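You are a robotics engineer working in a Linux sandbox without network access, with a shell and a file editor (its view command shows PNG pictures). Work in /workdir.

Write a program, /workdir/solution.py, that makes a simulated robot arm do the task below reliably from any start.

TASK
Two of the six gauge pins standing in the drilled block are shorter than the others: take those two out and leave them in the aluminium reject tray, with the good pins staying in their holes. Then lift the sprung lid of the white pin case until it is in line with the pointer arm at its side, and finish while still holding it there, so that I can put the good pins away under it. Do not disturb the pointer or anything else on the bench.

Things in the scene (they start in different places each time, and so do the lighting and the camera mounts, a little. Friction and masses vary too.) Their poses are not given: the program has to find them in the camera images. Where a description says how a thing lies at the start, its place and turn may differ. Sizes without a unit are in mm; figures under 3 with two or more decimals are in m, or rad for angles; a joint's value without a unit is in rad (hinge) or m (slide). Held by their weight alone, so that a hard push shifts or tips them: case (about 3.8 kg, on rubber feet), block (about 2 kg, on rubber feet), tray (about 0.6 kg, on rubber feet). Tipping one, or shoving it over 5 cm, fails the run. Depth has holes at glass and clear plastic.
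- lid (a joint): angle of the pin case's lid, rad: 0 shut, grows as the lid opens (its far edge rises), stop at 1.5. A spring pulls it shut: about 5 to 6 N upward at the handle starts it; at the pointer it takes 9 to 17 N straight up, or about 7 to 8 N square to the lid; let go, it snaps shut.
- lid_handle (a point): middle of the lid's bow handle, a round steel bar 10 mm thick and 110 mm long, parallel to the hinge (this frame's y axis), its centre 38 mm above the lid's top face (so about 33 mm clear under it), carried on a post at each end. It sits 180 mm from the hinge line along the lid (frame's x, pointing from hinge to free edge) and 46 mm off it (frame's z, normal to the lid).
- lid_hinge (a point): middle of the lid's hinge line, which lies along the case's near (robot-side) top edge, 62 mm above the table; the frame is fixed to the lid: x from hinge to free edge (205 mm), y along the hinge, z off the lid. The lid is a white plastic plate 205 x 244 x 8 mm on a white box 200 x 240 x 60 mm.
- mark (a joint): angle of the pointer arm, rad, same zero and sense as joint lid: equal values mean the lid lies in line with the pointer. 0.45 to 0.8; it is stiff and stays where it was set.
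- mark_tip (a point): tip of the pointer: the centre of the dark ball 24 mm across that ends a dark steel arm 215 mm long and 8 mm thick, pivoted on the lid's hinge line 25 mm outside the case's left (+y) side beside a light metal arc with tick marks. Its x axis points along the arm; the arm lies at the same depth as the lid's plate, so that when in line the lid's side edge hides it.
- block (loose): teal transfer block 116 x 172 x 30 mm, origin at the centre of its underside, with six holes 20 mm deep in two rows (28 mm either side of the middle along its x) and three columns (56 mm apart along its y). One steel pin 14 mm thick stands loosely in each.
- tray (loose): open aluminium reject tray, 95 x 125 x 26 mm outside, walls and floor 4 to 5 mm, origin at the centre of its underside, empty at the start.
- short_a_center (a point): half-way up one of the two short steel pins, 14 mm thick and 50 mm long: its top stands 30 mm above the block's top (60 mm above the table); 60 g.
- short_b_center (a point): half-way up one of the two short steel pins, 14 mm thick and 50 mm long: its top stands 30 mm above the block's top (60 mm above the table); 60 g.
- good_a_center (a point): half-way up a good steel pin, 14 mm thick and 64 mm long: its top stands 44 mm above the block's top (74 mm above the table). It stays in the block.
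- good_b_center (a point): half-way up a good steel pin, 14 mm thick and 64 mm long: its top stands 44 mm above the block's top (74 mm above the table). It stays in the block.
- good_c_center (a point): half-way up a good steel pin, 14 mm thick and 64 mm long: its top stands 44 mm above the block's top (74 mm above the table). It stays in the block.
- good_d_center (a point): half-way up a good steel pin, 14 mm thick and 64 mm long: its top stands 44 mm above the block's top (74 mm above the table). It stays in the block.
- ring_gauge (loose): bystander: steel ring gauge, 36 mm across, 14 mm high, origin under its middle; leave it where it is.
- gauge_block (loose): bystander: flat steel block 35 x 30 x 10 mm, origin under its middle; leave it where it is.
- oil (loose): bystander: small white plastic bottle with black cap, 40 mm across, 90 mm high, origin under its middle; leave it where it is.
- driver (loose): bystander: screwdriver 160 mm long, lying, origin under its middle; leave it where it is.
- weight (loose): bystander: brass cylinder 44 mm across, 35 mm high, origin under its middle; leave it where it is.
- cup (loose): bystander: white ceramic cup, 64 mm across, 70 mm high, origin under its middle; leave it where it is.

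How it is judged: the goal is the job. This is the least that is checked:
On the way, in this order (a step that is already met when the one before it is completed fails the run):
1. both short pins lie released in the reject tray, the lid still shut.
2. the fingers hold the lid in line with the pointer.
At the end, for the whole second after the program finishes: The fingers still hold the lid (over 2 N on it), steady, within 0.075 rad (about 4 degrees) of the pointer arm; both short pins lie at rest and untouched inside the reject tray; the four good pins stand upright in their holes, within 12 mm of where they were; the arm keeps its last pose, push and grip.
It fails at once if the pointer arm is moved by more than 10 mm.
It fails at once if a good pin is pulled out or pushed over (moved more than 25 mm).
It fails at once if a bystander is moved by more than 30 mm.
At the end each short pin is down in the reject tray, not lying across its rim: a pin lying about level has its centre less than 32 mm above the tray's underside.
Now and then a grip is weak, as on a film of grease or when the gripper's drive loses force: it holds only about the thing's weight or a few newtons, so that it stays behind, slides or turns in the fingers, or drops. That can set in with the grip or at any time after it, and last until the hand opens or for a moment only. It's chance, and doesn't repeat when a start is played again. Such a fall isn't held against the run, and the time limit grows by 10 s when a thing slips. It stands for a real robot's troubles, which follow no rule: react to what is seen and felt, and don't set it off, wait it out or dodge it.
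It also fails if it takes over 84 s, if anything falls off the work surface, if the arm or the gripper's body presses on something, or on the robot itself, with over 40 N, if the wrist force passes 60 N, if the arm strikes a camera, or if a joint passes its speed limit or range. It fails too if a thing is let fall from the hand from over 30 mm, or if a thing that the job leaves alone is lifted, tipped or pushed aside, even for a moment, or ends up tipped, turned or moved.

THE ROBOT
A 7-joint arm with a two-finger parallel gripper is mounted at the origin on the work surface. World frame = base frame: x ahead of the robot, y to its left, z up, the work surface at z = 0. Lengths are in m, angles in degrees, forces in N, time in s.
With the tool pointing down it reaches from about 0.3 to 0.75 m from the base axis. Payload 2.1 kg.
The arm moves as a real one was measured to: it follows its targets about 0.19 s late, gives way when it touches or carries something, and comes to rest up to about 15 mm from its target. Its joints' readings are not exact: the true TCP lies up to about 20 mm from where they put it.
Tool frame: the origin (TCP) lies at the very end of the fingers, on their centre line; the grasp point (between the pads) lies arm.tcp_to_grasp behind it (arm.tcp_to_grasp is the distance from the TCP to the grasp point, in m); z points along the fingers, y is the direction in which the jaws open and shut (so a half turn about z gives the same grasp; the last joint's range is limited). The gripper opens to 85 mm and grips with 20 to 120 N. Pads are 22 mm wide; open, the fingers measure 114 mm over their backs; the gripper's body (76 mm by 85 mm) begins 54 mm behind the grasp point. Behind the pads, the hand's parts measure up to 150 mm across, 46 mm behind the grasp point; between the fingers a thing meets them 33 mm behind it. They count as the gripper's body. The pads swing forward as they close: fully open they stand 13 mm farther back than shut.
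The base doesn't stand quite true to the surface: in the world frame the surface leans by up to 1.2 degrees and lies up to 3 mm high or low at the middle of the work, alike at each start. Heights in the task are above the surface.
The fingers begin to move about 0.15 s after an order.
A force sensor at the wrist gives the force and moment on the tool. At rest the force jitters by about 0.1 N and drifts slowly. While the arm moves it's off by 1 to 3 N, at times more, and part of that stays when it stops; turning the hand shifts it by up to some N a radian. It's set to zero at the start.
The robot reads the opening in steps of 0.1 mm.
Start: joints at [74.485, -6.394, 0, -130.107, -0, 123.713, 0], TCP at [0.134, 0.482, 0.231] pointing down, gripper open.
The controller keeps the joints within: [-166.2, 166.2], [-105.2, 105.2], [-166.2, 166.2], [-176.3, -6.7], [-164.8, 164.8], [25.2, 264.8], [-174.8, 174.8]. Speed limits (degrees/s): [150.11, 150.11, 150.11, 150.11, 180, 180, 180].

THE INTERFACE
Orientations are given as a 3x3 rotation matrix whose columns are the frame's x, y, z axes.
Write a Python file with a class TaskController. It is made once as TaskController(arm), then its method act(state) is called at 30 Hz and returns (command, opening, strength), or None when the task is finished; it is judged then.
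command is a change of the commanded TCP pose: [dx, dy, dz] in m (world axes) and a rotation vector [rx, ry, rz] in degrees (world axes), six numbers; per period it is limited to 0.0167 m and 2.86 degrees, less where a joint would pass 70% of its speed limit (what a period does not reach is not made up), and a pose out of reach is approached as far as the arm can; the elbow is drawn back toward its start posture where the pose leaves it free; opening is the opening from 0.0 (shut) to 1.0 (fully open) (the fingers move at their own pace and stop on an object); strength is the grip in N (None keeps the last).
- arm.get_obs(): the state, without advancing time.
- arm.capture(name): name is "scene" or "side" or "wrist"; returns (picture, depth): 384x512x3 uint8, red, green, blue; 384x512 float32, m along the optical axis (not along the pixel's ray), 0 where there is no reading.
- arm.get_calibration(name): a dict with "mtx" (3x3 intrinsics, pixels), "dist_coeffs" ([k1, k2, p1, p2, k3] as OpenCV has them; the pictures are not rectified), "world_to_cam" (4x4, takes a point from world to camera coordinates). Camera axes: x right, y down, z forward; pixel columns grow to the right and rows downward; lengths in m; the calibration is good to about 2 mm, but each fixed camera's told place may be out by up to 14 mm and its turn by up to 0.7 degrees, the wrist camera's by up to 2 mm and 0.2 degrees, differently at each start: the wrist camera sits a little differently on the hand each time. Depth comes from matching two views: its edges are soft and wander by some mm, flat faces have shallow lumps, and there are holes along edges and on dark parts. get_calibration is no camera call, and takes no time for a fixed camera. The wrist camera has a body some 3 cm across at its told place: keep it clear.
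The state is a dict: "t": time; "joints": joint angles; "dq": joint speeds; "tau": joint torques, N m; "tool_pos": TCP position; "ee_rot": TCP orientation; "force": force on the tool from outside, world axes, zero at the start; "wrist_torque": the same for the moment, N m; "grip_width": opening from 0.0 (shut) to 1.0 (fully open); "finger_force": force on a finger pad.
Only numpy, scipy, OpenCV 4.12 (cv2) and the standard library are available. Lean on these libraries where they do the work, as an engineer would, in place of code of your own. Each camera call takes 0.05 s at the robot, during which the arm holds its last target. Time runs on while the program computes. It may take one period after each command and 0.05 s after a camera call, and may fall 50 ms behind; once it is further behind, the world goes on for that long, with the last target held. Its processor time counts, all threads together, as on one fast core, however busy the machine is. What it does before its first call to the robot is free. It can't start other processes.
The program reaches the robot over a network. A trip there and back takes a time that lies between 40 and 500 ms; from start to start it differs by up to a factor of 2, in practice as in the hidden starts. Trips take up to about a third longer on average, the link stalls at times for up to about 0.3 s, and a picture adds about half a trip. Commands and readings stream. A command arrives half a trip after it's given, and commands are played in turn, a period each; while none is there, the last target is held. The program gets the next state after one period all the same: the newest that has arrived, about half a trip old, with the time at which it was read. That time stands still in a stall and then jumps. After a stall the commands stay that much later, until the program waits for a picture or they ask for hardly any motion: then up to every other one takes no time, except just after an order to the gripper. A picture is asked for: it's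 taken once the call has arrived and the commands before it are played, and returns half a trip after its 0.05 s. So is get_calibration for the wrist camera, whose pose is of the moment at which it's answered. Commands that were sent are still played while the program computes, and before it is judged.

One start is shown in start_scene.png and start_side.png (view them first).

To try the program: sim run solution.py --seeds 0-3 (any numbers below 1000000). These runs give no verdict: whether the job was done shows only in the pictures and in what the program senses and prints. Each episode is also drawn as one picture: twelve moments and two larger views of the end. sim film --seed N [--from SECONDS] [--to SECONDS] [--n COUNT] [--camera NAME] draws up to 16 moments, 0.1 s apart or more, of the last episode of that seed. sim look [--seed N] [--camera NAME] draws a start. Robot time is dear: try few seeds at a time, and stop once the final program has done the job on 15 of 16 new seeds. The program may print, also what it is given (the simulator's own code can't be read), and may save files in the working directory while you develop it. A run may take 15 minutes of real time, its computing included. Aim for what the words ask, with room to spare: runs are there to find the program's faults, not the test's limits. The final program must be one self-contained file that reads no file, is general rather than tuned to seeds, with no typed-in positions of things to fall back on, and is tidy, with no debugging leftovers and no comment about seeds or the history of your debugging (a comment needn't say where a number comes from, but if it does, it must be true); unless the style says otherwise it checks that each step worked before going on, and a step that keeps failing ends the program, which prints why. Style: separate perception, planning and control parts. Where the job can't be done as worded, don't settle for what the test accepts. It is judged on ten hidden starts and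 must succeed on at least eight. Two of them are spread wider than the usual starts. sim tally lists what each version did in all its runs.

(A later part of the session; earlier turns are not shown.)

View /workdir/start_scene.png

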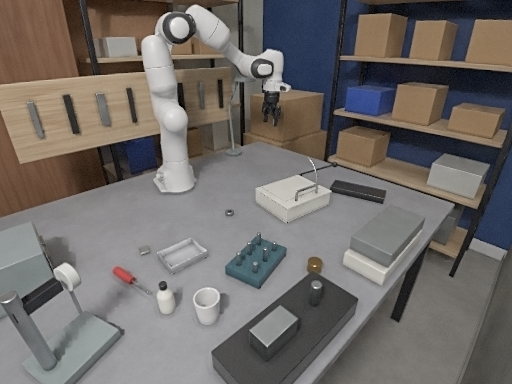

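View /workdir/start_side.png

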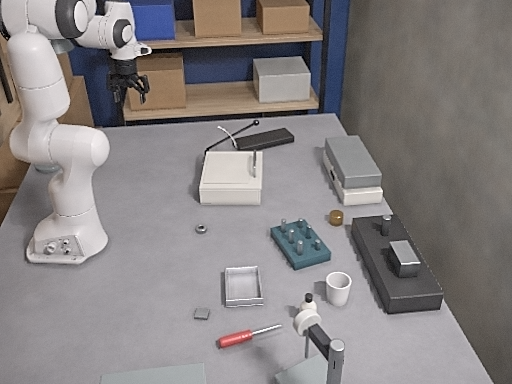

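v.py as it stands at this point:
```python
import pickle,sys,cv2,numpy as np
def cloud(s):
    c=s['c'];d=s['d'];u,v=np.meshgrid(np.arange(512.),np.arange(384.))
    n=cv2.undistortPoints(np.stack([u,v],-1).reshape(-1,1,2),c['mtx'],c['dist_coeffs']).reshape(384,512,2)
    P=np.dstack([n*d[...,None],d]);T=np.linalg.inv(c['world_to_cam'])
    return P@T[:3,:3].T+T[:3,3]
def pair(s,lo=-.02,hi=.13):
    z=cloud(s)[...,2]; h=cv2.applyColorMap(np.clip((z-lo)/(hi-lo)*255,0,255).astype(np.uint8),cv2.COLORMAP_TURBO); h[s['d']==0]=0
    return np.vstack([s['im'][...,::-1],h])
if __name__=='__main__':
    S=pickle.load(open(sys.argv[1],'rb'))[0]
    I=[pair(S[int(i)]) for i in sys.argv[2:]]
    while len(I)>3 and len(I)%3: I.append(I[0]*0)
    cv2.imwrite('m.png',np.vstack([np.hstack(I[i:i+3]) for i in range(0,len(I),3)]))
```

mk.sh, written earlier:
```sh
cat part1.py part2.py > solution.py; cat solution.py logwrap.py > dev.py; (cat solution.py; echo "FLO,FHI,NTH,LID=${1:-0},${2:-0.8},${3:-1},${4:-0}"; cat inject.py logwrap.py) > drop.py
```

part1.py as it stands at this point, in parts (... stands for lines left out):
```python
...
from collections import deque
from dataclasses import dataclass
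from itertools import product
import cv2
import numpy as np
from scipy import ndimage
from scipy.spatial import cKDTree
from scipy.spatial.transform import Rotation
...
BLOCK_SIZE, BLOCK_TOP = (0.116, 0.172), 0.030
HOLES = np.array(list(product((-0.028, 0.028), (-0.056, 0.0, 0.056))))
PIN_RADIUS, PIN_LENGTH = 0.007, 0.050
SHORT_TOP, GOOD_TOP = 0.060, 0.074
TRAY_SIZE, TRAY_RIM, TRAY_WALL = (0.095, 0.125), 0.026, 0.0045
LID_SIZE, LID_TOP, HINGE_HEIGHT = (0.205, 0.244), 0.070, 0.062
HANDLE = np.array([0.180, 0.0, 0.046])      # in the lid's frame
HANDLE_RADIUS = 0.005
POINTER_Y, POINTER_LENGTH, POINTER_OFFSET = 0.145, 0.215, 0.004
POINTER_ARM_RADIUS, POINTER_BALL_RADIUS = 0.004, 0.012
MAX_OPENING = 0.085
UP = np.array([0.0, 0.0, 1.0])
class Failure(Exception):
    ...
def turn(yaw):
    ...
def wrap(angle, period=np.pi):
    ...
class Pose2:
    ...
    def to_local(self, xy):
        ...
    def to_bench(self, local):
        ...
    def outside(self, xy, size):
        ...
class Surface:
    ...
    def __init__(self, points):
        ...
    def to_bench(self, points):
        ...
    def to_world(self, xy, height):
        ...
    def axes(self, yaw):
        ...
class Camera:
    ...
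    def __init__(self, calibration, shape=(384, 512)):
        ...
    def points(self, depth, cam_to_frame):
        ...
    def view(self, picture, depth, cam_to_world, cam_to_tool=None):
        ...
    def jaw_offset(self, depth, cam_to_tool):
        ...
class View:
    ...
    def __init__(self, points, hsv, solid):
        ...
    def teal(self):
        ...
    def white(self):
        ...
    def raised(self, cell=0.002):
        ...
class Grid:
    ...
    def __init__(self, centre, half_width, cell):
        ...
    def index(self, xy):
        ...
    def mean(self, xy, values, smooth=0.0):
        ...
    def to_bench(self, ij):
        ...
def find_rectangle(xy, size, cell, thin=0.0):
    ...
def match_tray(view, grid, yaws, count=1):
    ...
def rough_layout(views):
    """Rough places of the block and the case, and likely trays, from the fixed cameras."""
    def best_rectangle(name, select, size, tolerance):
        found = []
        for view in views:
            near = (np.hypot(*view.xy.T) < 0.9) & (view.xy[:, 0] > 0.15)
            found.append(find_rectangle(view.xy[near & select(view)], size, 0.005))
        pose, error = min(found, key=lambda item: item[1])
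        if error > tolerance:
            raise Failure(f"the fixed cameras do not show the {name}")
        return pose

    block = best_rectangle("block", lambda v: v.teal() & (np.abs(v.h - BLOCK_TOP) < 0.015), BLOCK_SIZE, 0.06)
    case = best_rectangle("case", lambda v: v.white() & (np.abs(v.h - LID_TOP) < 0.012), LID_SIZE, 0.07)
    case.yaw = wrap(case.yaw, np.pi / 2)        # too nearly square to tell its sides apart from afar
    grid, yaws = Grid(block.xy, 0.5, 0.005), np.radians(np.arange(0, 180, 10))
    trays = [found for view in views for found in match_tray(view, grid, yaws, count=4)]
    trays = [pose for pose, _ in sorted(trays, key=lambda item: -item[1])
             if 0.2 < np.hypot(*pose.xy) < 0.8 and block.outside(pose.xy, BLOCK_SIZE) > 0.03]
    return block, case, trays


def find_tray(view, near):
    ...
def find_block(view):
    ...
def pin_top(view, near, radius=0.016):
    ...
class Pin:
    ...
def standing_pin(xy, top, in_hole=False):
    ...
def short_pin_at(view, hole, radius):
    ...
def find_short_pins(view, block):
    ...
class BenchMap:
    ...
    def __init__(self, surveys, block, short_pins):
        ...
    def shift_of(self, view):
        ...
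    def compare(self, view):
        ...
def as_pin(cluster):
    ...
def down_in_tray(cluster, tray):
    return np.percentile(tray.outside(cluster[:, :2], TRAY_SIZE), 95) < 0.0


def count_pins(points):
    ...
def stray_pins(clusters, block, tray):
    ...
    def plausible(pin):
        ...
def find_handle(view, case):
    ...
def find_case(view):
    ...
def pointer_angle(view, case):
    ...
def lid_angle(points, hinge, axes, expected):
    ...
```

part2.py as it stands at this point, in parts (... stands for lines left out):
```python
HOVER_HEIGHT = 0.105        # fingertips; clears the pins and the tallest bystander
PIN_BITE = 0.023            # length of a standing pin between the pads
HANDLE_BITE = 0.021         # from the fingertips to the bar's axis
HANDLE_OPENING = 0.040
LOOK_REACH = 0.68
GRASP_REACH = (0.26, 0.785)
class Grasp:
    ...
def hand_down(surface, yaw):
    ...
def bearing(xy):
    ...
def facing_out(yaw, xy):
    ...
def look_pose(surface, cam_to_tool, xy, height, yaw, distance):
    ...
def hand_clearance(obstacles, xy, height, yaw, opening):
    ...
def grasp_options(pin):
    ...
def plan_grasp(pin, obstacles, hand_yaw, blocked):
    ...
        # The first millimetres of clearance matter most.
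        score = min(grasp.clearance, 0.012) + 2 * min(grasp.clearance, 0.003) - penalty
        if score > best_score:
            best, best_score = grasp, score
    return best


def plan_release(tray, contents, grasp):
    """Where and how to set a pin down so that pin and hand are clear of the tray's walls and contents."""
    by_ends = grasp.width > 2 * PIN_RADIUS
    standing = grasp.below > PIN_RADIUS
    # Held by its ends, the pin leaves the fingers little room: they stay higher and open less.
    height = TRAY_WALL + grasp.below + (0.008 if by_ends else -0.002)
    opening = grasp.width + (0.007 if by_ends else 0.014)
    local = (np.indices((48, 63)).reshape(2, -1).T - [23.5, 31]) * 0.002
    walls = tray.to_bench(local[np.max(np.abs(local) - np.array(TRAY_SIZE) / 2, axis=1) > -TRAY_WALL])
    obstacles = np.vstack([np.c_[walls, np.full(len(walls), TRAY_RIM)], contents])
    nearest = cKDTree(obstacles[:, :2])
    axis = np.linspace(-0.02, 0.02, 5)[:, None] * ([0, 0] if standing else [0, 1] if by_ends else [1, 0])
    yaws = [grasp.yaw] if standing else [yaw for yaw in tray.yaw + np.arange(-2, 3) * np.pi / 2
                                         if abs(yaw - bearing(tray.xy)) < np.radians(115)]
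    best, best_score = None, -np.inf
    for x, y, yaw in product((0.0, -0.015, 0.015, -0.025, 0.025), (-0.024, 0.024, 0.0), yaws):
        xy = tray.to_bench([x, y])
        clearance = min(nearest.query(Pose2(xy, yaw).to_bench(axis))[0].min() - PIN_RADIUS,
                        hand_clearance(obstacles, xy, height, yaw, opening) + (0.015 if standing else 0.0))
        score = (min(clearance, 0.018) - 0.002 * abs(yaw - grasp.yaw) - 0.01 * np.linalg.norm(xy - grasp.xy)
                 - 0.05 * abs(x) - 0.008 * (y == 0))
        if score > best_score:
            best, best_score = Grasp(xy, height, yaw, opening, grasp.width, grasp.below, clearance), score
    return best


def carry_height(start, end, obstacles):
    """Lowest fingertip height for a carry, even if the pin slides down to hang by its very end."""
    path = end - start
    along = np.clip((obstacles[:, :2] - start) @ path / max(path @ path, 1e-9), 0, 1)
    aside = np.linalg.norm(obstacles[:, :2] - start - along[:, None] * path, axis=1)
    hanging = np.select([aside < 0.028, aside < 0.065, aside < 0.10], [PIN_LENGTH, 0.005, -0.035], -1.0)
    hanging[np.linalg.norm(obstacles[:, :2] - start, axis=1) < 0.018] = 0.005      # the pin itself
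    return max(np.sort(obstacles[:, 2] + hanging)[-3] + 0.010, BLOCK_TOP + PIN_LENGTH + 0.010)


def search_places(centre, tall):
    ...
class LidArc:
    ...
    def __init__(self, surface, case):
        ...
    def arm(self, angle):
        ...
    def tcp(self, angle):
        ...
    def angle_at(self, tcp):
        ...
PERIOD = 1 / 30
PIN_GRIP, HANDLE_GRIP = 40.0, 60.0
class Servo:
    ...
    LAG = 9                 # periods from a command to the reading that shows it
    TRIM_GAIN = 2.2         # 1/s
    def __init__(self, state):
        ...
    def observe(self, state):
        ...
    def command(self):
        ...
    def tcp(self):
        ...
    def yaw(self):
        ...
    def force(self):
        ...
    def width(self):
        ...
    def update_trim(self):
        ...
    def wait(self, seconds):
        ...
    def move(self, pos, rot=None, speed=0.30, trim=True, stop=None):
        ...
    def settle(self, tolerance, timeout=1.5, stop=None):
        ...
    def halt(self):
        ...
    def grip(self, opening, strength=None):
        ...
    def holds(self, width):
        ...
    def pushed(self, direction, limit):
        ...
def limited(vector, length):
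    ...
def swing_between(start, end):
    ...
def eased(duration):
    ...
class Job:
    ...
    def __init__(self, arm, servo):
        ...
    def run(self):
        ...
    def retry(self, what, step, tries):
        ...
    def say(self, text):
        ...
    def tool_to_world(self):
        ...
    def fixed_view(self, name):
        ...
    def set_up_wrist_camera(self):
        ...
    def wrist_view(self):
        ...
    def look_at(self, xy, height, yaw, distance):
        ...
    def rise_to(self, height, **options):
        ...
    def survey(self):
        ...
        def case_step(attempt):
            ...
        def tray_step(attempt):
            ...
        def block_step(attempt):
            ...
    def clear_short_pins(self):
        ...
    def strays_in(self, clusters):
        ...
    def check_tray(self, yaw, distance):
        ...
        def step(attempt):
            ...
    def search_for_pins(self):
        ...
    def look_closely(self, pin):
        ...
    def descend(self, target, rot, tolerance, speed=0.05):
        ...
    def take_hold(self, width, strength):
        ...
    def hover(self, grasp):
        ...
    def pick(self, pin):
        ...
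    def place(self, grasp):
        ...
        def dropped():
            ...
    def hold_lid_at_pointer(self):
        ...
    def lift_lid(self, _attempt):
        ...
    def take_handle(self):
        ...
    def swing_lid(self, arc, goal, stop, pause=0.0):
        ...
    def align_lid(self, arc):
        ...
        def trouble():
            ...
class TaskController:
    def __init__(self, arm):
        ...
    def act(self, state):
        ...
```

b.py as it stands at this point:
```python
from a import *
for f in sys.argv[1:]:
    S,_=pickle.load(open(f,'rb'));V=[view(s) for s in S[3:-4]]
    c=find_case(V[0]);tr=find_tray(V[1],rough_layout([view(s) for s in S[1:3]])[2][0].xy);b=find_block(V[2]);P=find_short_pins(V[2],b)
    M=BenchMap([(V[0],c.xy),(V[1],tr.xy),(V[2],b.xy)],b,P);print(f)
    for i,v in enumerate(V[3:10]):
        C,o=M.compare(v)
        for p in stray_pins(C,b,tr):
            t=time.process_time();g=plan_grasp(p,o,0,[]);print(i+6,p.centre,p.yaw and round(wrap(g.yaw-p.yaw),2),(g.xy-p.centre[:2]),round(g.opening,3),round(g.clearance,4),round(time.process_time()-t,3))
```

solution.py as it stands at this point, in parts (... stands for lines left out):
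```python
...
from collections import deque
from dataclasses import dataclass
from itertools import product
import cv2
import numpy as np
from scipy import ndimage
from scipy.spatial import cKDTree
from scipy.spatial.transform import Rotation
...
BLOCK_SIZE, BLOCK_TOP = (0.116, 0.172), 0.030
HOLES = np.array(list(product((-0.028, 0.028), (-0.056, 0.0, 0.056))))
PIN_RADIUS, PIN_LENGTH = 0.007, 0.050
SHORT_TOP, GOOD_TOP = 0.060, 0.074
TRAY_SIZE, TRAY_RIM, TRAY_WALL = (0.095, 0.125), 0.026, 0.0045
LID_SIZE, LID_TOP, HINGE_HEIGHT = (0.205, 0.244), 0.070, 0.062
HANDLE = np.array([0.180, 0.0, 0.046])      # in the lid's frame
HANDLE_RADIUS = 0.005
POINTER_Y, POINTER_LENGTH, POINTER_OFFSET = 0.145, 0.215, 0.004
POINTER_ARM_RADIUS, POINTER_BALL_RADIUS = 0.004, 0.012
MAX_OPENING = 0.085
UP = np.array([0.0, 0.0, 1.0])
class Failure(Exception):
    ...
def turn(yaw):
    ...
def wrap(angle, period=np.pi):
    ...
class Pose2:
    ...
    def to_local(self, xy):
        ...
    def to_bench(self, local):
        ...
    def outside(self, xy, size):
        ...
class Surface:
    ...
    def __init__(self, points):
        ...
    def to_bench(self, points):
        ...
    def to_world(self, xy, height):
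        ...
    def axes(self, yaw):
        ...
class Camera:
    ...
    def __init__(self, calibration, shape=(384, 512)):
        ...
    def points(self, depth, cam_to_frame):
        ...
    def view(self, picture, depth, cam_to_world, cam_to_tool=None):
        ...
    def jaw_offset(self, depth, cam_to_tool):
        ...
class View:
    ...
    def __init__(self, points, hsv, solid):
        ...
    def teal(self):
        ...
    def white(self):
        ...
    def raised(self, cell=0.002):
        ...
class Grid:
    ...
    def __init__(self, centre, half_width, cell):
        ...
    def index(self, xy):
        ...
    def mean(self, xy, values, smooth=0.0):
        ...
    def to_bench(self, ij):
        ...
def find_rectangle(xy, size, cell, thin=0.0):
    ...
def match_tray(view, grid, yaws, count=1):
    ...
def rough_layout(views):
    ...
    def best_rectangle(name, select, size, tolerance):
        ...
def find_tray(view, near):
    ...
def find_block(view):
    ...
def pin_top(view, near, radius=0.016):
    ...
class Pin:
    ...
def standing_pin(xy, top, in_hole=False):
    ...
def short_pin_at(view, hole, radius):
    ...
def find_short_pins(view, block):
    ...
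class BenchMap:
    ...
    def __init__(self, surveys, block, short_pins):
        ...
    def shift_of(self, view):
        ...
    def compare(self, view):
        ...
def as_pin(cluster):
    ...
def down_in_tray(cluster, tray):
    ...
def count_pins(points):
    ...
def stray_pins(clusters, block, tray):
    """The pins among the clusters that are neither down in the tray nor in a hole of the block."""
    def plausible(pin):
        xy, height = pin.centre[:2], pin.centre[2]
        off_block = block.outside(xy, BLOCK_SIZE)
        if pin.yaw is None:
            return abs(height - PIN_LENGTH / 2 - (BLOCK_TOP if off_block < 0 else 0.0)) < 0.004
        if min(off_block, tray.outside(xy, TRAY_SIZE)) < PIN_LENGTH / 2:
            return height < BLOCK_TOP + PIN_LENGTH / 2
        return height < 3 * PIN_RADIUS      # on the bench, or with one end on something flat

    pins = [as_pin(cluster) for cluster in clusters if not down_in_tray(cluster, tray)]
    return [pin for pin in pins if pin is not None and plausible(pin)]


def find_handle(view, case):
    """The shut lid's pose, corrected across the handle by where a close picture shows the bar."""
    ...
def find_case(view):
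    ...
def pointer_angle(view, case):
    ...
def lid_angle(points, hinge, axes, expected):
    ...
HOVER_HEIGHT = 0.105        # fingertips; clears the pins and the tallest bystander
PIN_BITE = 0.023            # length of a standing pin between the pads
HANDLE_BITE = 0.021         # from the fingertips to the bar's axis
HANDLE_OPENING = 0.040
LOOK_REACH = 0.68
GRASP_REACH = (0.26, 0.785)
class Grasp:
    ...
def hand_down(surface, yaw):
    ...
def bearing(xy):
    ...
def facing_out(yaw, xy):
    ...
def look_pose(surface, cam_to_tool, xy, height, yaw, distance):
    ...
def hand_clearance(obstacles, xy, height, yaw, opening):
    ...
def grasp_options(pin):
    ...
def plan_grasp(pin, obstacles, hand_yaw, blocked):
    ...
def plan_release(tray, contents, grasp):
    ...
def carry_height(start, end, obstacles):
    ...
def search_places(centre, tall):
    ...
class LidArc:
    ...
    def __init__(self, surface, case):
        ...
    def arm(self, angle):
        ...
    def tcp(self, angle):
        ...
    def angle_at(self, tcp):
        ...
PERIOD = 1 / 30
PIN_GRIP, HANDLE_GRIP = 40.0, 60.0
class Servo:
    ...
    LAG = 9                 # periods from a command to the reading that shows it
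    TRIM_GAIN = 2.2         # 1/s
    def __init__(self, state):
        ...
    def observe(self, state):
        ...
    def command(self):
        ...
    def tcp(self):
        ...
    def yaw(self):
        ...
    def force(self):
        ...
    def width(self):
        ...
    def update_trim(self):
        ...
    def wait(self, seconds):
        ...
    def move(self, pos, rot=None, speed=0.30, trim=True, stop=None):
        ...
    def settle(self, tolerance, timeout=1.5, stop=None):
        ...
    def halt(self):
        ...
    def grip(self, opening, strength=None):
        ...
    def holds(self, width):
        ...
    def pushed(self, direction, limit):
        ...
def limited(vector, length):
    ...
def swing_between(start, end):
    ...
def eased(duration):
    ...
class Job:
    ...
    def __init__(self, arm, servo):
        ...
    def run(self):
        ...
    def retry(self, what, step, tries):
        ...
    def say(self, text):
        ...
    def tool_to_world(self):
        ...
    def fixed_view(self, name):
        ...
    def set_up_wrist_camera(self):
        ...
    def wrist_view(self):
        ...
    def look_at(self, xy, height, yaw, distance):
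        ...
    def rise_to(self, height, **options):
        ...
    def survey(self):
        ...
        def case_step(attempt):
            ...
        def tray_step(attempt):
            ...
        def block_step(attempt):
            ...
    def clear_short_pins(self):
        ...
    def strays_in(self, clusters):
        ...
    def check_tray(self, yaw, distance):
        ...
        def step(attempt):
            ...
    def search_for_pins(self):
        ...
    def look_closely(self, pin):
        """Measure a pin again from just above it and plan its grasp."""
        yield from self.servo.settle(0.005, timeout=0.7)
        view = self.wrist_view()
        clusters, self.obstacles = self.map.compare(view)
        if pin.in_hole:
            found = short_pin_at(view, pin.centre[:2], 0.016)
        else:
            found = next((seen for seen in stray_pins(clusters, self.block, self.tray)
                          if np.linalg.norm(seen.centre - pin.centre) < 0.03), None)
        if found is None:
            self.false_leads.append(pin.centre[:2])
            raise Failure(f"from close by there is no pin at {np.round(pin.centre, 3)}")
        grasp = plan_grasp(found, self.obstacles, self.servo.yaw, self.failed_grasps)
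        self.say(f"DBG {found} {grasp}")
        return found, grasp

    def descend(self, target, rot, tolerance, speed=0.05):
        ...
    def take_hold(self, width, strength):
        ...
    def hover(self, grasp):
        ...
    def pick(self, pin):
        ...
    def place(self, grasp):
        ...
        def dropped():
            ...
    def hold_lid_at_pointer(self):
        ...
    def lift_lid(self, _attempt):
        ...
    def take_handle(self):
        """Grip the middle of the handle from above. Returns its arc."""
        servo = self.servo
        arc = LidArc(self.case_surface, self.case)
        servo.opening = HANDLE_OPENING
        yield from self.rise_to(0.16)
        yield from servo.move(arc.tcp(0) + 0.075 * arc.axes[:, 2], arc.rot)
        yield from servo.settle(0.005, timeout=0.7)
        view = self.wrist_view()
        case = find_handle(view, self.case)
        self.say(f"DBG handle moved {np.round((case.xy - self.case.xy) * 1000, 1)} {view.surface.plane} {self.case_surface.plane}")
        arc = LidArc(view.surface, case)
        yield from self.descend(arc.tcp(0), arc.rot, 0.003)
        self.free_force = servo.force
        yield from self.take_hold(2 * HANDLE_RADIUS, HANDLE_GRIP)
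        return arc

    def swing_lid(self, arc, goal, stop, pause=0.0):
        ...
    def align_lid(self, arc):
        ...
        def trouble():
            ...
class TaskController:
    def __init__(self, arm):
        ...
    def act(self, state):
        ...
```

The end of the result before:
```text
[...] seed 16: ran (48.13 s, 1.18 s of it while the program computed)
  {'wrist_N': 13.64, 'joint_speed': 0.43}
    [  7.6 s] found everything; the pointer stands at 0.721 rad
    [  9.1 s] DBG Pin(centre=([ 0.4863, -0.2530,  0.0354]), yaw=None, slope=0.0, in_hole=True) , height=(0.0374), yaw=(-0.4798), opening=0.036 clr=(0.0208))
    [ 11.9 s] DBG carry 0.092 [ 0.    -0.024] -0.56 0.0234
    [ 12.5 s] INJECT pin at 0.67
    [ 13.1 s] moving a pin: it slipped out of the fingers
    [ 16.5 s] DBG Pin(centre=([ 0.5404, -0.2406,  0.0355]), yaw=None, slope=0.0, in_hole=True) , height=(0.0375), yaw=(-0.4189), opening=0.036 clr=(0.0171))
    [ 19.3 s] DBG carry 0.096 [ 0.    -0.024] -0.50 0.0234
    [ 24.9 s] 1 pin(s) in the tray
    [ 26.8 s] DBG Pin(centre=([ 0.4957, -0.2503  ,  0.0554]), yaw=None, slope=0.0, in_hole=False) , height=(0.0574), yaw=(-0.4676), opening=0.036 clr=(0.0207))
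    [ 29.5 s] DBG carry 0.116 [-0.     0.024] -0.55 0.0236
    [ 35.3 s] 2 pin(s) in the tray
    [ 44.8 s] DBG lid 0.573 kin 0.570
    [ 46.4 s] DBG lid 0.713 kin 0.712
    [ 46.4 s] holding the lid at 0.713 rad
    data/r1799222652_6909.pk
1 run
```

```bash
cd /workdir; python3 - <<'E'
def rep(a,b,n=1):
    global s
    assert s.count(a)>=1,a
    s=s.replace(a,b)
s=open('part1.py').read()
a=s.index("    def plausible(pin):"); b=s.index("    pins = [as_pin(")
s=s[:a]+'''    def supported(pin):
        xy, height = pin.centre[:2], pin.centre[2]
        off_block, off_tray = block.outside(xy, BLOCK_SIZE), tray.outside(xy, TRAY_SIZE)
        if pin.yaw is None:
            return abs(height - PIN_LENGTH / 2 - (BLOCK_TOP if off_block < 0 else 0.0)) < 0.004
        if min(off_block, off_tray) < 0.010 and TRAY_RIM + 0.003 < height < BLOCK_TOP + PIN_LENGTH / 2:
            return True
        lowest = height - (PIN_LENGTH / 2 * abs(pin.slope) + PIN_RADIUS) / np.hypot(1, pin.slope)
        return -0.008 < lowest < 0.004 + (TRAY_WALL if off_tray < 0.010 else 0.0)

'''+s[b:]
rep("plausible(pin)","supported(pin)")
open('part1.py','w').write(s)
s=open('part2.py').read()
import re
open('part2_dbg.py','w').write(s)
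s=re.sub(r'.*DBG.*\n','',s)
rep("""        grasp = plan_grasp(found, self.obstacles, self.servo.yaw, self.failed_grasps)
        return found, grasp""","""        return found, plan_grasp(found, self.obstacles, self.servo.yaw, self.failed_grasps)""")
rep("""        view = self.wrist_view()
        case = find_handle(view, self.case)
        arc = LidArc(view.surface, case)""","""        view = self.wrist_view()
        arc = LidArc(view.surface, find_handle(view, self.case))""")
open('part2.py','w').write(s)
E
sh mk.sh;  OMP_NUM_THREADS=1 python3 b.py data/r*_1165.pk data/r*32563.pk data/r*24491.pk; sed -n '/^# Control/,$p' solution.py
```

```text
data/r1799222486_1165.pk
7 [ 0.4326 -0.2454  0.0198] 0.0 [-0.0074 -0.003 ] 0.034 0.0136 0.031
9 [ 0.4161 -0.1995  0.0069] 1.42 [ 0.0018 -0.0057] 0.064 0.0062 0.03
10 [ 0.4196 -0.2027  0.0066] 1.27 [ 0.0011 -0.0028] 0.064 0.0062 0.036
11 [ 0.4201 -0.2044  0.0068] 1.27 [ 0.0012 -0.0028] 0.064 0.0058 0.034
12 [ 0.4173 -0.2005  0.0069] 1.27 [ 0.0011 -0.0028] 0.064 0.0066 0.032
data/r1799222360_32563.pk
7 [ 0.439  -0.4413  0.0136] -0.0 [0. 0.] 0.034 inf 0.002
9 [ 0.5548 -0.1902  0.0067] 1.57 [-0.0079  0.0009] 0.064 0.0017 0.055
10 [ 0.5524 -0.1868  0.0064] -1.42 [-0.006   0.0007] 0.064 0.0014 0.056
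data/r1799222069_24491.pk
9 [ 0.661  -0.1405  0.0369] 0.0 [ 0.0122 -0.0104] 0.034 0.0093 0.014
10 [ 0.665  -0.1412  0.0368] 0.0 [ 0.0118 -0.0108] 0.034 0.0099 0.014
# Control
# ======================================================================================

PERIOD = 1 / 30
PIN_GRIP, HANDLE_GRIP = 40.0, 60.0


class Servo:
    """Moves the arm along reference paths. Its methods are generators: one yield, one period.

    Friction leaves the arm off its target, and what the controller cuts from a command is never
    made up, so a slowly integrated trim is added to the reference.
    """

    LAG = 9                 # periods from a command to the reading that shows it
    TRIM_GAIN = 2.2         # 1/s

    def __init__(self, state):
        self.state = state
        self.pos, self.rot = np.array(state["tool_pos"]), np.array(state["ee_rot"])
        self.sent_pos, self.sent_rot = self.pos.copy(), self.rot.copy()
        self.trim, self.rot_trim = np.zeros(3), np.zeros(3)
        self.rot_history = deque([self.rot] * self.LAG, maxlen=self.LAG)
        self.history = deque([self.pos.copy()] * (self.LAG + 2), maxlen=self.LAG + 2)
        self.forces = deque([np.array(state["force"])], maxlen=4)
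        self.opening, self.strength = MAX_OPENING, PIN_GRIP
        self.fresh = True

    def observe(self, state):
        self.fresh = state["t"] > self.state["t"]
        self.state = state
        self.forces.append(np.array(state["force"]))

    def command(self):
        self.history.append(self.pos.copy())
        step = limited(self.pos + self.trim - self.sent_pos, 0.016)
        self.rot_history.append(self.rot)
        rot = Rotation.from_rotvec(self.rot_trim).as_matrix() @ self.rot
        swing = limited(swing_between(self.sent_rot, rot), np.radians(2.7))
        self.sent_pos = self.sent_pos + step
        self.sent_rot = Rotation.from_rotvec(swing).as_matrix() @ self.sent_rot
        return np.r_[step, np.degrees(swing)], self.opening / MAX_OPENING, self.strength

    @property
    def tcp(self):
        return np.array(self.state["tool_pos"])

    @property
    def yaw(self):
        return bearing(self.rot[:2, 0])

    @property
    def force(self):
        return np.mean(self.forces, axis=0)

    @property
    def width(self):
        return self.state["grip_width"] * MAX_OPENING

    def update_trim(self):
        """Integrate the error, leaving out the part along a moving path, which is mostly lag."""
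        error = self.history[1] - self.tcp
        velocity = (self.history[2] - self.history[0]) / (2 * PERIOD)
        speed = np.linalg.norm(velocity)
        if speed > 0.004:
            error -= velocity * (error @ velocity) / speed ** 2
        if self.fresh and speed < 0.15:
            self.trim = limited(self.trim + self.TRIM_GAIN * PERIOD * error, 0.07)
        rot_error = swing_between(self.state["ee_rot"], self.rot)
        if self.fresh and np.linalg.norm(swing_between(self.rot_history[0], self.rot)) < 0.01:
            excess = rot_error - limited(rot_error, np.radians(1.5))
            self.rot_trim = limited(self.rot_trim + self.TRIM_GAIN * PERIOD * excess, 0.3)

    def wait(self, seconds):
        for _ in range(round(seconds / PERIOD)):
            yield

    def move(self, pos, rot=None, speed=0.30, trim=True, stop=None):
        """Go straight to a pose at this mean speed. Returns True if `stop()` cut the move short."""
        start, start_rot = self.pos.copy(), self.rot
        rot = start_rot if rot is None else rot
        # The hand turns about the vertical by way of straight ahead: the last joint cannot go round.
        spin = (bearing(rot[:2, 0]) - self.yaw) * UP
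        tilt = swing_between(start_rot, Rotation.from_rotvec(-spin).as_matrix() @ rot)
        distance = np.linalg.norm(pos - start)
        duration = max(distance / speed, np.linalg.norm(spin + tilt) / 1.0, np.sqrt(6 * distance / 1.4), 0.1)
        for share in eased(duration):
            self.pos = start + share * (pos - start)
            self.rot = (Rotation.from_rotvec(share * spin) * Rotation.from_rotvec(share * tilt)).as_matrix() @ start_rot
            if trim:
                self.update_trim()
            yield
            if stop and stop():
                return True
        return False

    def settle(self, tolerance, timeout=1.5, stop=None):
        """Wait until the arm rests within `tolerance` of the reference. Returns as `move` does."""
        recent = deque(maxlen=4)
        for tick in range(round(timeout / PERIOD)):
            self.update_trim()
            yield
            if stop and stop():
                return True
            if self.fresh:
                recent.append(self.tcp)
            if (tick >= self.LAG and len(recent) == 4 and np.linalg.norm(recent[-1] - recent[0]) < 0.0012
                    and np.linalg.norm(self.tcp - self.pos) < tolerance):
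                break
        return False

    def halt(self):
        """Take the reference back to where the arm is."""
        self.pos = self.tcp
        self.history.extend([self.pos.copy()] * len(self.history))

    def grip(self, opening, strength=None):
        """Order an opening and wait until the fingers have stopped."""
        self.opening, self.strength = opening, strength or self.strength
        start, recent = self.width, deque(maxlen=4)
        for tick in range(45):
            yield
            if self.fresh:
                recent.append(self.width)
            moved = abs(self.width - start) > 0.002 or tick > 20
            if moved and len(recent) == 4 and np.ptp(recent) < 0.0003:
                return

    def holds(self, width):
        """Whether the jaws press firmly on a thing of this width."""
        return abs(self.width - width) < 0.005 and self.state["finger_force"] > 0.3 * self.strength

    def pushed(self, direction, limit):
        """A stop condition: the force along `direction` has grown by `limit` since now."""
        before = self.force
        return lambda: (self.force - before) @ direction > limit


def limited(vector, length):
    return vector * min(1.0, length / max(np.linalg.norm(vector), 1e-9))


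def swing_between(start, end):
    return Rotation.from_matrix(end @ np.transpose(start)).as_rotvec()


def eased(duration):
    """Shares of a move, one per period, that start and end at rest."""
    u = np.linspace(0, 1, int(np.ceil(duration / PERIOD)) + 1)[1:]
    return u * u * (3 - 2 * u)


class Job:
    """The steps of the task, each checked before the next."""

    def __init__(self, arm, servo):
        self.arm, self.servo = arm, servo

    def run(self):
        yield from self.survey()
        yield from self.clear_short_pins()
        yield from self.hold_lid_at_pointer()

    def retry(self, what, step, tries):
        """Run `step(attempt)` until it works."""
        for attempt in range(tries):
            try:
                return (yield from step(attempt))
            except Failure as failure:
                reason = failure
                self.say(f"{what}: {reason}")
        raise Failure(f"could not {what} in {tries} tries ({reason})")

    def say(self, text):
        print(f"[{self.servo.state['t']:5.1f} s] {text}")

    # ---- looking ----

    def tool_to_world(self):
        state, pose = self.arm.get_obs(), np.eye(4)
        pose[:3, :3], pose[:3, 3] = state["ee_rot"], state["tool_pos"]
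        return pose

    def fixed_view(self, name):
        calibration = self.arm.get_calibration(name)
        return Camera(calibration).view(*self.arm.capture(name), np.linalg.inv(calibration["world_to_cam"]))

    def set_up_wrist_camera(self):
        calibration = self.arm.get_calibration("wrist")
        self.wrist = Camera(calibration)
        self.cam_to_tool = np.linalg.inv(np.array(calibration["world_to_cam"]) @ self.tool_to_world())
        self.cam_to_tool[1, 3] -= self.wrist.jaw_offset(self.arm.capture("wrist")[1], self.cam_to_tool)

    def wrist_view(self):
        picture, depth = self.arm.capture("wrist")
        view = self.wrist.view(picture, depth, self.tool_to_world() @ self.cam_to_tool, self.cam_to_tool)
        self.surface = view.surface
        return view

    def look_at(self, xy, height, yaw, distance):
        yield from self.servo.move(*look_pose(self.surface, self.cam_to_tool, xy, height, yaw, distance))
        yield from self.servo.settle(0.02)
        return self.wrist_view()

    def rise_to(self, height, **options):
        """Go straight up, if the fingertips are below this height."""
        gap = height - self.surface.to_bench(self.servo.pos[None])[0, 2]
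        if gap > 0.003:
            return (yield from self.servo.move(self.servo.pos + gap * self.surface.normal, **options))
        return False

    def survey(self):
        """Find everything roughly with the fixed cameras, then exactly with the wrist camera."""
        self.set_up_wrist_camera()
        views = [self.fixed_view(name) for name in ("scene", "side")]
        self.surface = views[0].surface
        block, case, trays = rough_layout(views)
        surveys = []

        def case_step(attempt):
            view = yield from self.look_at(case.to_bench([0.01, 0.04]), 0.10, case.yaw, (0.43, 0.48, 0.40)[attempt])
            self.case, self.case_surface = find_case(view), view.surface
            self.mark = pointer_angle(view, self.case)
            surveys.append((view, self.case.xy))

        def tray_step(attempt):
            near = trays[attempt].xy
            view = yield from self.look_at(near, TRAY_RIM, bearing(near) / 2, 0.36)
            self.tray, self.tray_surface = find_tray(view, near), view.surface
            surveys.append((view, self.tray.xy))

        def block_step(attempt):
            view = yield from self.look_at(block.xy, BLOCK_TOP, block.yaw, 0.34 + 0.04 * attempt)
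            self.block = find_block(view)
            self.todo = find_short_pins(view, self.block)
            surveys.append((view, self.block.xy))

        yield from self.rise_to(0.29)
        yield from self.retry("find the case and its pointer", case_step, 3)
        yield from self.retry("find the tray", tray_step, min(4, len(trays)))
        yield from self.retry("find the short pins", block_step, 3)
        self.short_holes = [pin.centre[:2] for pin in self.todo]
        self.map = BenchMap(surveys, self.block, self.todo)
        self.obstacles = self.map.compare(surveys[-1][0])[1]
        self.tall = np.vstack([v.xy[v.solid & (v.h > 0.14) & (v.h < 0.4) & (v.xy[:, 0] > 0.25)]
                               for v in views + [surveys[0][0]]])
        self.say(f"found everything; the pointer stands at {self.mark:.3f} rad")

    # ---- the pins ----

    def clear_short_pins(self):
        self.in_tray, self.contents = 0, np.empty((0, 3))
        self.false_leads, self.failed_grasps = [], []
        for _ in range(8):
            if not self.todo:
                yield from self.search_for_pins()
            if self.in_tray >= 2:
                return
            try:
                grasp = yield from self.pick(self.todo.pop(0))
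                yield from self.place(grasp)
            except Failure as failure:
                self.say(f"moving a pin: {failure}")
                yield from self.rise_to(HOVER_HEIGHT, speed=0.12)
                self.servo.opening, self.todo = MAX_OPENING, []
                continue
            self.todo += yield from self.check_tray(self.servo.yaw, 0.29)
            if self.in_tray >= 2:
                return
        raise Failure("the short pins keep missing the tray")

    def strays_in(self, clusters):
        """The stray pins that the arm can reach, leaving out leads that proved false."""
        return [pin for pin in stray_pins(clusters, self.block, self.tray)
                if GRASP_REACH[0] < np.linalg.norm(pin.centre[:2]) < GRASP_REACH[1]
                and sum(np.linalg.norm(pin.centre[:2] - xy) < 0.015 for xy in self.false_leads) < 2]

    def check_tray(self, yaw, distance):
        """Count the pins down in the tray. Returns the stray pins seen around it."""
        def step(attempt):
            view = yield from self.look_at(self.tray.xy, TRAY_RIM, yaw, distance + 0.05 * attempt)
            self.tray, self.tray_surface = find_tray(view, self.tray.xy), view.surface
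            return view

        view = yield from self.retry("see the tray", step, 3)
        clusters, self.obstacles = self.map.compare(view)
        inside = [cluster for cluster in clusters if down_in_tray(cluster, self.tray)]
        self.contents = np.vstack([np.empty((0, 3))] + inside)
        self.in_tray = count_pins(self.contents)
        self.say(f"{self.in_tray} pin(s) in the tray")
        return [] if self.todo else self.strays_in(clusters)

    def search_for_pins(self):
        """Look for short pins in the block, then at the tray, then on the bench around them."""
        view = yield from self.look_at(self.block.xy, BLOCK_TOP, self.block.yaw, 0.33)
        clusters, self.obstacles = self.map.compare(view)
        in_holes = [short_pin_at(view, hole, 0.011) for hole in self.short_holes]
        self.todo = [pin for pin in in_holes if pin is not None] + self.strays_in(clusters)
        if not self.todo:
            self.todo = yield from self.check_tray(bearing(self.tray.xy) / 2, 0.36)
        for place in search_places((self.block.xy + self.tray.xy) / 2, self.tall):
            if self.todo or self.in_tray >= 2:
                return
            view = yield from self.look_at(place, 0.0, bearing(place) / 2, 0.42)
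            clusters, self.obstacles = self.map.compare(view)
            self.todo = self.strays_in(clusters)
        if not self.todo and self.in_tray < 2:
            raise Failure("a short pin is lost")

    def look_closely(self, pin):
        """Measure a pin again from just above it and plan its grasp."""
        yield from self.servo.settle(0.005, timeout=0.7)
        view = self.wrist_view()
        clusters, self.obstacles = self.map.compare(view)
        if pin.in_hole:
            found = short_pin_at(view, pin.centre[:2], 0.016)
        else:
            found = next((seen for seen in stray_pins(clusters, self.block, self.tray)
                          if np.linalg.norm(seen.centre - pin.centre) < 0.03), None)
        if found is None:
            self.false_leads.append(pin.centre[:2])
            raise Failure(f"from close by there is no pin at {np.round(pin.centre, 3)}")
        return found, plan_grasp(found, self.obstacles, self.servo.yaw, self.failed_grasps)

    def descend(self, target, rot, tolerance, speed=0.05):
        """Bring the open fingers down to a place, unless they meet something."""
        servo, up = self.servo, -rot[:, 2]
        yield from servo.move(target + 0.042 * up, rot, speed=0.10)
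        yield from servo.settle(0.004, timeout=2.5)
        if np.linalg.norm(servo.tcp - servo.pos) > 0.007:
            raise Failure("the arm does not reach its place")
        blocked = servo.pushed(up, 5.0)
        if ((yield from servo.move(target, speed=speed, stop=blocked))
                or (yield from servo.settle(tolerance, stop=blocked))):
            servo.halt()
            raise Failure("the fingers met something on the way down")

    def take_hold(self, width, strength):
        """Shut the jaws on a thing of this width, gripping anew if the grip feels weak."""
        servo, opening = self.servo, self.servo.opening
        for _ in range(3):
            yield from servo.grip(0.0, strength)
            yield from servo.wait(0.07)
            if servo.holds(width):
                return
            shut_to, force = servo.width, servo.state["finger_force"]
            self.say(f"the jaws shut to {shut_to * 1000:.1f} mm with {force:.0f} N")
            yield from servo.grip(opening)
            if abs(shut_to - width) > 0.005:
                break
        raise Failure("no firm grip")

    def hover(self, grasp):
        """Bring the hand over a grasp, high enough to clear all that is near."""
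        near = np.linalg.norm(self.obstacles[:, :2] - grasp.xy, axis=1) < 0.07
        height = max(HOVER_HEIGHT, np.max(self.obstacles[near, 2], initial=0.0) + 0.02)
        yield from self.servo.move(self.surface.to_world(grasp.xy, height), hand_down(self.surface, grasp.yaw))

    def pick(self, pin):
        """Shut the fingers on a pin."""
        servo = self.servo
        grasp = plan_grasp(pin, self.obstacles, servo.yaw, self.failed_grasps)
        servo.opening = 0.036 if pin.yaw is None else 0.064
        yield from self.hover(grasp)
        pin, grasp = yield from self.look_closely(pin)
        if abs(grasp.yaw - servo.yaw) > 0.3:
            yield from self.hover(grasp)
        servo.opening = grasp.opening
        try:
            yield from self.descend(self.surface.to_world(grasp.xy, grasp.height), hand_down(self.surface, grasp.yaw),
                                    0.0025 if pin.yaw is None else 0.002, 0.05 if grasp.clearance > 0.006 else 0.02)
            yield from self.take_hold(grasp.width, PIN_GRIP)
        except Failure:
            self.failed_grasps.append(grasp)
            raise
        return grasp

    def place(self, grasp):
        """Carry the held pin low to the tray, set it down on the floor and let go."""
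        servo, surface = self.servo, self.tray_surface

        def dropped():
            return servo.width < 0.006

        release = plan_release(self.tray, self.contents, grasp)
        xy, up = release.xy, surface.normal
        height = carry_height(grasp.xy, xy, self.obstacles)
        if ((yield from self.rise_to(height, speed=0.10, trim=False, stop=dropped))
                or (yield from servo.move(surface.to_world(xy, height), hand_down(surface, release.yaw), stop=dropped))):
            raise Failure("it slipped out of the fingers")
        yield from servo.move(surface.to_world(xy, TRAY_WALL + PIN_LENGTH + 0.012), speed=0.12)
        yield from servo.settle(0.004, timeout=0.6)
        touched = servo.pushed(up, 5.0)
        if not (yield from servo.move(surface.to_world(xy, release.height), speed=0.04, stop=touched)):
            yield from servo.settle(0.003, timeout=0.9, stop=touched)
        if (servo.tcp - servo.pos) @ up > 0.005:        # it touched early: stop pressing
            servo.halt()
            yield from servo.wait(0.3)
        yield from servo.grip(release.opening)
        if servo.state["finger_force"] > 5.0:           # the fingers' backs have met a wall
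            yield from servo.grip(max(servo.width - 0.004, grasp.width + 0.001))
        yield from self.rise_to(HOVER_HEIGHT, speed=0.14)
        servo.opening = MAX_OPENING

    # ---- the lid ----

    def hold_lid_at_pointer(self):
        angle = yield from self.retry("hold the lid at the pointer", self.lift_lid, 5)
        self.say(f"holding the lid at {angle:.3f} rad")

    def lift_lid(self, _attempt):
        arc = yield from self.take_handle()
        try:
            return (yield from self.align_lid(arc))
        except Failure:
            # While the bar is still between the fingers, ease the lid down before letting go.
            if not (yield from self.swing_lid(arc, 0.0, stop=lambda: self.servo.width < 0.004)):
                yield from self.servo.wait(0.4)
            yield from self.servo.grip(HANDLE_OPENING)
            raise

    def take_handle(self):
        """Grip the middle of the handle from above. Returns its arc."""
        servo = self.servo
        arc = LidArc(self.case_surface, self.case)
        servo.opening = HANDLE_OPENING
        yield from self.rise_to(0.16)
        yield from servo.move(arc.tcp(0) + 0.075 * arc.axes[:, 2], arc.rot)
        yield from servo.settle(0.005, timeout=0.7)
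        view = self.wrist_view()
        arc = LidArc(view.surface, find_handle(view, self.case))
        yield from self.descend(arc.tcp(0), arc.rot, 0.003)
        self.free_force = servo.force
        yield from self.take_hold(2 * HANDLE_RADIUS, HANDLE_GRIP)
        return arc

    def swing_lid(self, arc, goal, stop, pause=0.0):
        """Move along the arc to an angle and pause there. Returns True if `stop()` cut it short."""
        start = arc.angle_at(self.servo.pos)
        for share in np.r_[eased(0.3 + abs(goal - start) / 0.35), np.ones(round(pause / PERIOD))]:
            if stop():
                return True
            self.servo.pos = arc.tcp(start + share * (goal - start))
            yield
        return stop()

    def align_lid(self, arc):
        """Raise the lid until the wrist camera shows it at the pointer's angle. Returns its angle.

        The arm gives way to the spring, so the goal is moved on by what is still missing.
        """
        servo, goal = self.servo, self.mark

        def trouble():
            return not servo.holds(2 * HANDLE_RADIUS) or np.linalg.norm(servo.force - self.free_force) > 30

        for _ in range(5):
            if (yield from self.swing_lid(arc, goal, trouble, pause=0.7)):
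                break
            depth = self.arm.capture("wrist")[1]
            points = self.wrist.points(depth, self.tool_to_world() @ self.cam_to_tool)[depth > 0]
            yield
            if trouble():
                break
            angle = lid_angle(points, arc.hinge, arc.axes, self.mark)
            if arc.angle_at(servo.tcp) - angle > 0.06:
                raise Failure("the handle has slid toward the fingertips")
            if abs(angle - self.mark) < 0.02:
                return angle
            goal += 1.05 * (self.mark - angle)
        else:
            raise Failure("the lid does not come to rest at the pointer")
        raise Failure(f"the hold went wrong: jaws at {servo.width * 1000:.1f} mm with {servo.state['finger_force']:.0f} N, "
                      f"wrist force {np.linalg.norm(servo.force - self.free_force):.0f} N")


class TaskController:
    def __init__(self, arm):
        self.arm, self.servo, self.steps = arm, None, None

    def act(self, state):
        if self.servo is None:
            self.servo = Servo(state)
            self.steps = Job(self.arm, self.servo).run()
        self.servo.observe(state)
        try:
            next(self.steps)
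        except StopIteration:
            return None
        except Failure as failure:
            print(f"Giving up: {failure}")
            return None
        return self.servo.command()
```

```bash
cd /workdir; python3 - <<'E'
def rep(a,b,n=1):
    global s
    assert s.count(a)>=1,a
    s=s.replace(a,b)
s=open('part1.py').read()
rep("""    return np.percentile(tray.outside(cluster[:, :2], TRAY_SIZE), 95) < 0.0
""","""    \"\"\"Whether a cluster is wholly inside the tray, or leans on its rim from the inside.\"\"\"
    outside = tray.outside(cluster[:, :2], TRAY_SIZE)
    reaches_down = np.percentile(cluster[:, 2], 10) < TRAY_RIM
    return np.percentile(outside, 95) < 0.0 or (reaches_down and np.percentile(outside, 65) < -TRAY_WALL)
""")
rep("""        lowest = height -""","""        if abs(pin.slope) > 0.12:       # then its upper end must be propped up
            upper = xy + np.sign(pin.slope) * turn(pin.yaw)[:, 0] * PIN_LENGTH / 2 / np.hypot(1, pin.slope)
            if min(block.outside(upper, BLOCK_SIZE), tray.outside(upper, TRAY_SIZE)) > 0.006:
                return False
        lowest = height -""")
rep("""    return block, case, trays""","""    if not trays:
        raise Failure("the fixed cameras do not show the tray")
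    return block, case, trays""")
open('part1.py','w').write(s)
s=open('part2.py').read()
a=s.index("def plan_release("); b=s.index("def carry_height")
s=s[:a]+'''def plan_release(tray, contents, obstacles, grasp):
    """Where and how to set a pin down, clear of the tray's walls, its contents and its neighbours."""
    by_ends, standing = grasp.width > 2 * PIN_RADIUS, grasp.below > PIN_RADIUS
    # Held by its ends, the pin leaves the fingers little room: they stay higher and open less.
    height = TRAY_WALL + grasp.below + (0.008 if by_ends else -0.002)
    opening = grasp.width + (0.007 if by_ends else 0.014)
    axis = np.linspace(-0.02, 0.02, 5)[:, None] * ([0, 0] if standing else [0, 1] if by_ends else [1, 0])

    spots = tray.to_bench(np.mgrid[-0.047:0.048:0.002, -0.062:0.063:0.002].reshape(2, -1).T)
    walls = spots[tray.outside(spots, TRAY_SIZE) > -TRAY_WALL]
    away = tray.outside(obstacles[:, :2], TRAY_SIZE)
    neighbours = obstacles[(away > 0.01) & (away < 0.07) & (obstacles[:, 2] > height + 0.03)]
    near_pin = cKDTree(np.vstack([walls, contents[:, :2]]))
    near_hand = np.vstack([np.c_[walls, np.full(len(walls), TRAY_RIM)], contents, neighbours])
    near_hand = near_hand[near_hand[:, 2] > height]

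    yaws = [yaw for yaw in tray.yaw + np.arange(-2, 3) * np.pi / 2 if abs(yaw - bearing(tray.xy)) < np.radians(115)]
    best, best_score = None, -np.inf
    for x, y, yaw in product((0.0, -0.015, 0.015, -0.025, 0.025), (-0.024, 0.024, 0.0), yaws + [grasp.yaw]):
        xy = tray.to_bench([x, y])
        clearance = min(near_pin.query(Pose2(xy, yaw).to_bench(axis))[0].min() - PIN_RADIUS,
                        hand_clearance(near_hand, xy, height, yaw, opening))
        penalty = 0.002 * abs(yaw - grasp.yaw) + 0.01 * np.linalg.norm(xy - grasp.xy) + 0.05 * abs(x)
        score = min(clearance, 0.012) - penalty - 0.008 * (y == 0)      # the middle would crowd the other pin
        if score > best_score:
            best, best_score = Grasp(xy, height, yaw, opening, grasp.width, grasp.below, clearance), score
    return best


'''+s[b:]
rep("plan_release(self.tray, self.contents, grasp)","plan_release(self.tray, self.contents, self.obstacles, grasp)")
rep("""            if self.in_tray >= 2:
                return
""","""            if self.pins_done():
                return
""")
rep("    def strays_in(","""    def pins_done(self):
        return self.in_tray >= 2 and not any(pin.in_hole for pin in self.todo)

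    def strays_in(""")
rep("""        self.arm, self.servo = arm, servo

    def run""","""        self.arm, self.servo = arm, servo
        self.wrist = self.cam_to_tool = None
        self.surface = self.case_surface = self.tray_surface = None     # as last seen, and as seen at each
        self.case = self.mark = self.block = self.tray = self.map = None
        self.obstacles = self.tall = None       # points around the last view; places of things over 14 cm
        self.short_holes, self.todo = [], []
        self.in_tray, self.contents = 0, np.empty((0, 3))
        self.false_leads, self.failed_grasps = [], []
        self.free_force = np.zeros(3)           # wrist force just before the handle is gripped

    def run""")
rep("""        self.in_tray, self.contents = 0, np.empty((0, 3))
        self.false_leads, self.failed_grasps = [], []
        for _ in range(8):""","""        \"\"\"Move pins until the camera counts two in the tray, fetching any that slip on the way.\"\"\"
        for _ in range(8):""")
open('part2.py','w').write(s)
E
sh mk.sh; sed -i 's/print(i+6,p.centre,/print(i+6,p.centre,round(p.slope,2),/' b.py; OMP_NUM_THREADS=1 python3 b.py data/r*_1165.pk data/r*32563.pk; python3 - <<'E'
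from solution import *
import time
tr=Pose2(np.array([.42,-.15]),.1)
st=lambda l:np.array([[*tr.to_bench(np.array(l)+.005*np.array([np.cos(a),np.sin(a)])),.054] for a in np.arange(0,6.3,.3)])
ly=np.array([[*tr.to_bench([y,x+.024]),.018] for x in(-.005,0,.005) for y in np.arange(-.025,.025,.002)])
for C in(np.empty((0,3)),st([0,.024]),ly):
  for g in(Grasp(np.array([.6,-.1]),.037,.7,.036,.014,.027),Grasp(np.array([.6,-.1]),.002,.7,.036,.014,.002),Grasp(np.array([.6,-.1]),.002,.7,.064,.05,.002)):
    t=time.time();r=plan_release(tr,C,np.zeros((5,3)),g);print(len(C),g.width,g.below,tr.to_local(r.xy).round(3),round(r.yaw-.1,2),round(r.clearance,4),round(time.time()-t,3))
E
python3 v.py data/r*_1165.pk 7 8
```

View /workdir/m.png

```text
data/r1799222486_1165.pk
7 [ 0.4326 -0.2454  0.0198] -0.87 0.0 [-0.0074 -0.003 ] 0.034 0.0136 0.037
9 [ 0.4161 -0.1995  0.0069] 0.0 1.42 [ 0.0018 -0.0057] 0.064 0.0062 0.034
10 [ 0.4196 -0.2027  0.0066] 0.02 1.27 [ 0.0011 -0.0028] 0.064 0.0062 0.044
11 [ 0.4201 -0.2044  0.0068] -0.04 1.27 [ 0.0012 -0.0028] 0.064 0.0058 0.085
12 [ 0.4173 -0.2005  0.0069] 0.01 1.27 [ 0.0011 -0.0028] 0.064 0.0066 0.098
data/r1799222360_32563.pk
9 [ 0.5548 -0.1902  0.0067] -0.03 1.57 [-0.0079  0.0009] 0.064 0.0017 0.065
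10 [ 0.5524 -0.1868  0.0064] 0.0 -1.42 [-0.006   0.0007] 0.064 0.0014 0.063
0 0.014 0.027 [-0.     0.024] 0.6 0.027 0.006
0 0.014 0.002 [-0.     0.024] 0.0 0.007 0.013
0 0.05 0.002 [0. 0.] 0.0 0.0165 0.009
21 0.014 0.027 [ 0.    -0.024] 0.6 0.0125 0.007
21 0.014 0.002 [ 0.    -0.024] 0.6 0.0057 0.009
21 0.05 0.002 [ 0.    -0.024] -1.57 0.0015 0.01
75 0.014 0.027 [ 0.    -0.024] 0.6 0.027 0.004
75 0.014 0.002 [ 0.    -0.024] 0.0 0.007 0.009
75 0.05 0.002 [ 0.    -0.024] -1.57 0.0015 0.01
```

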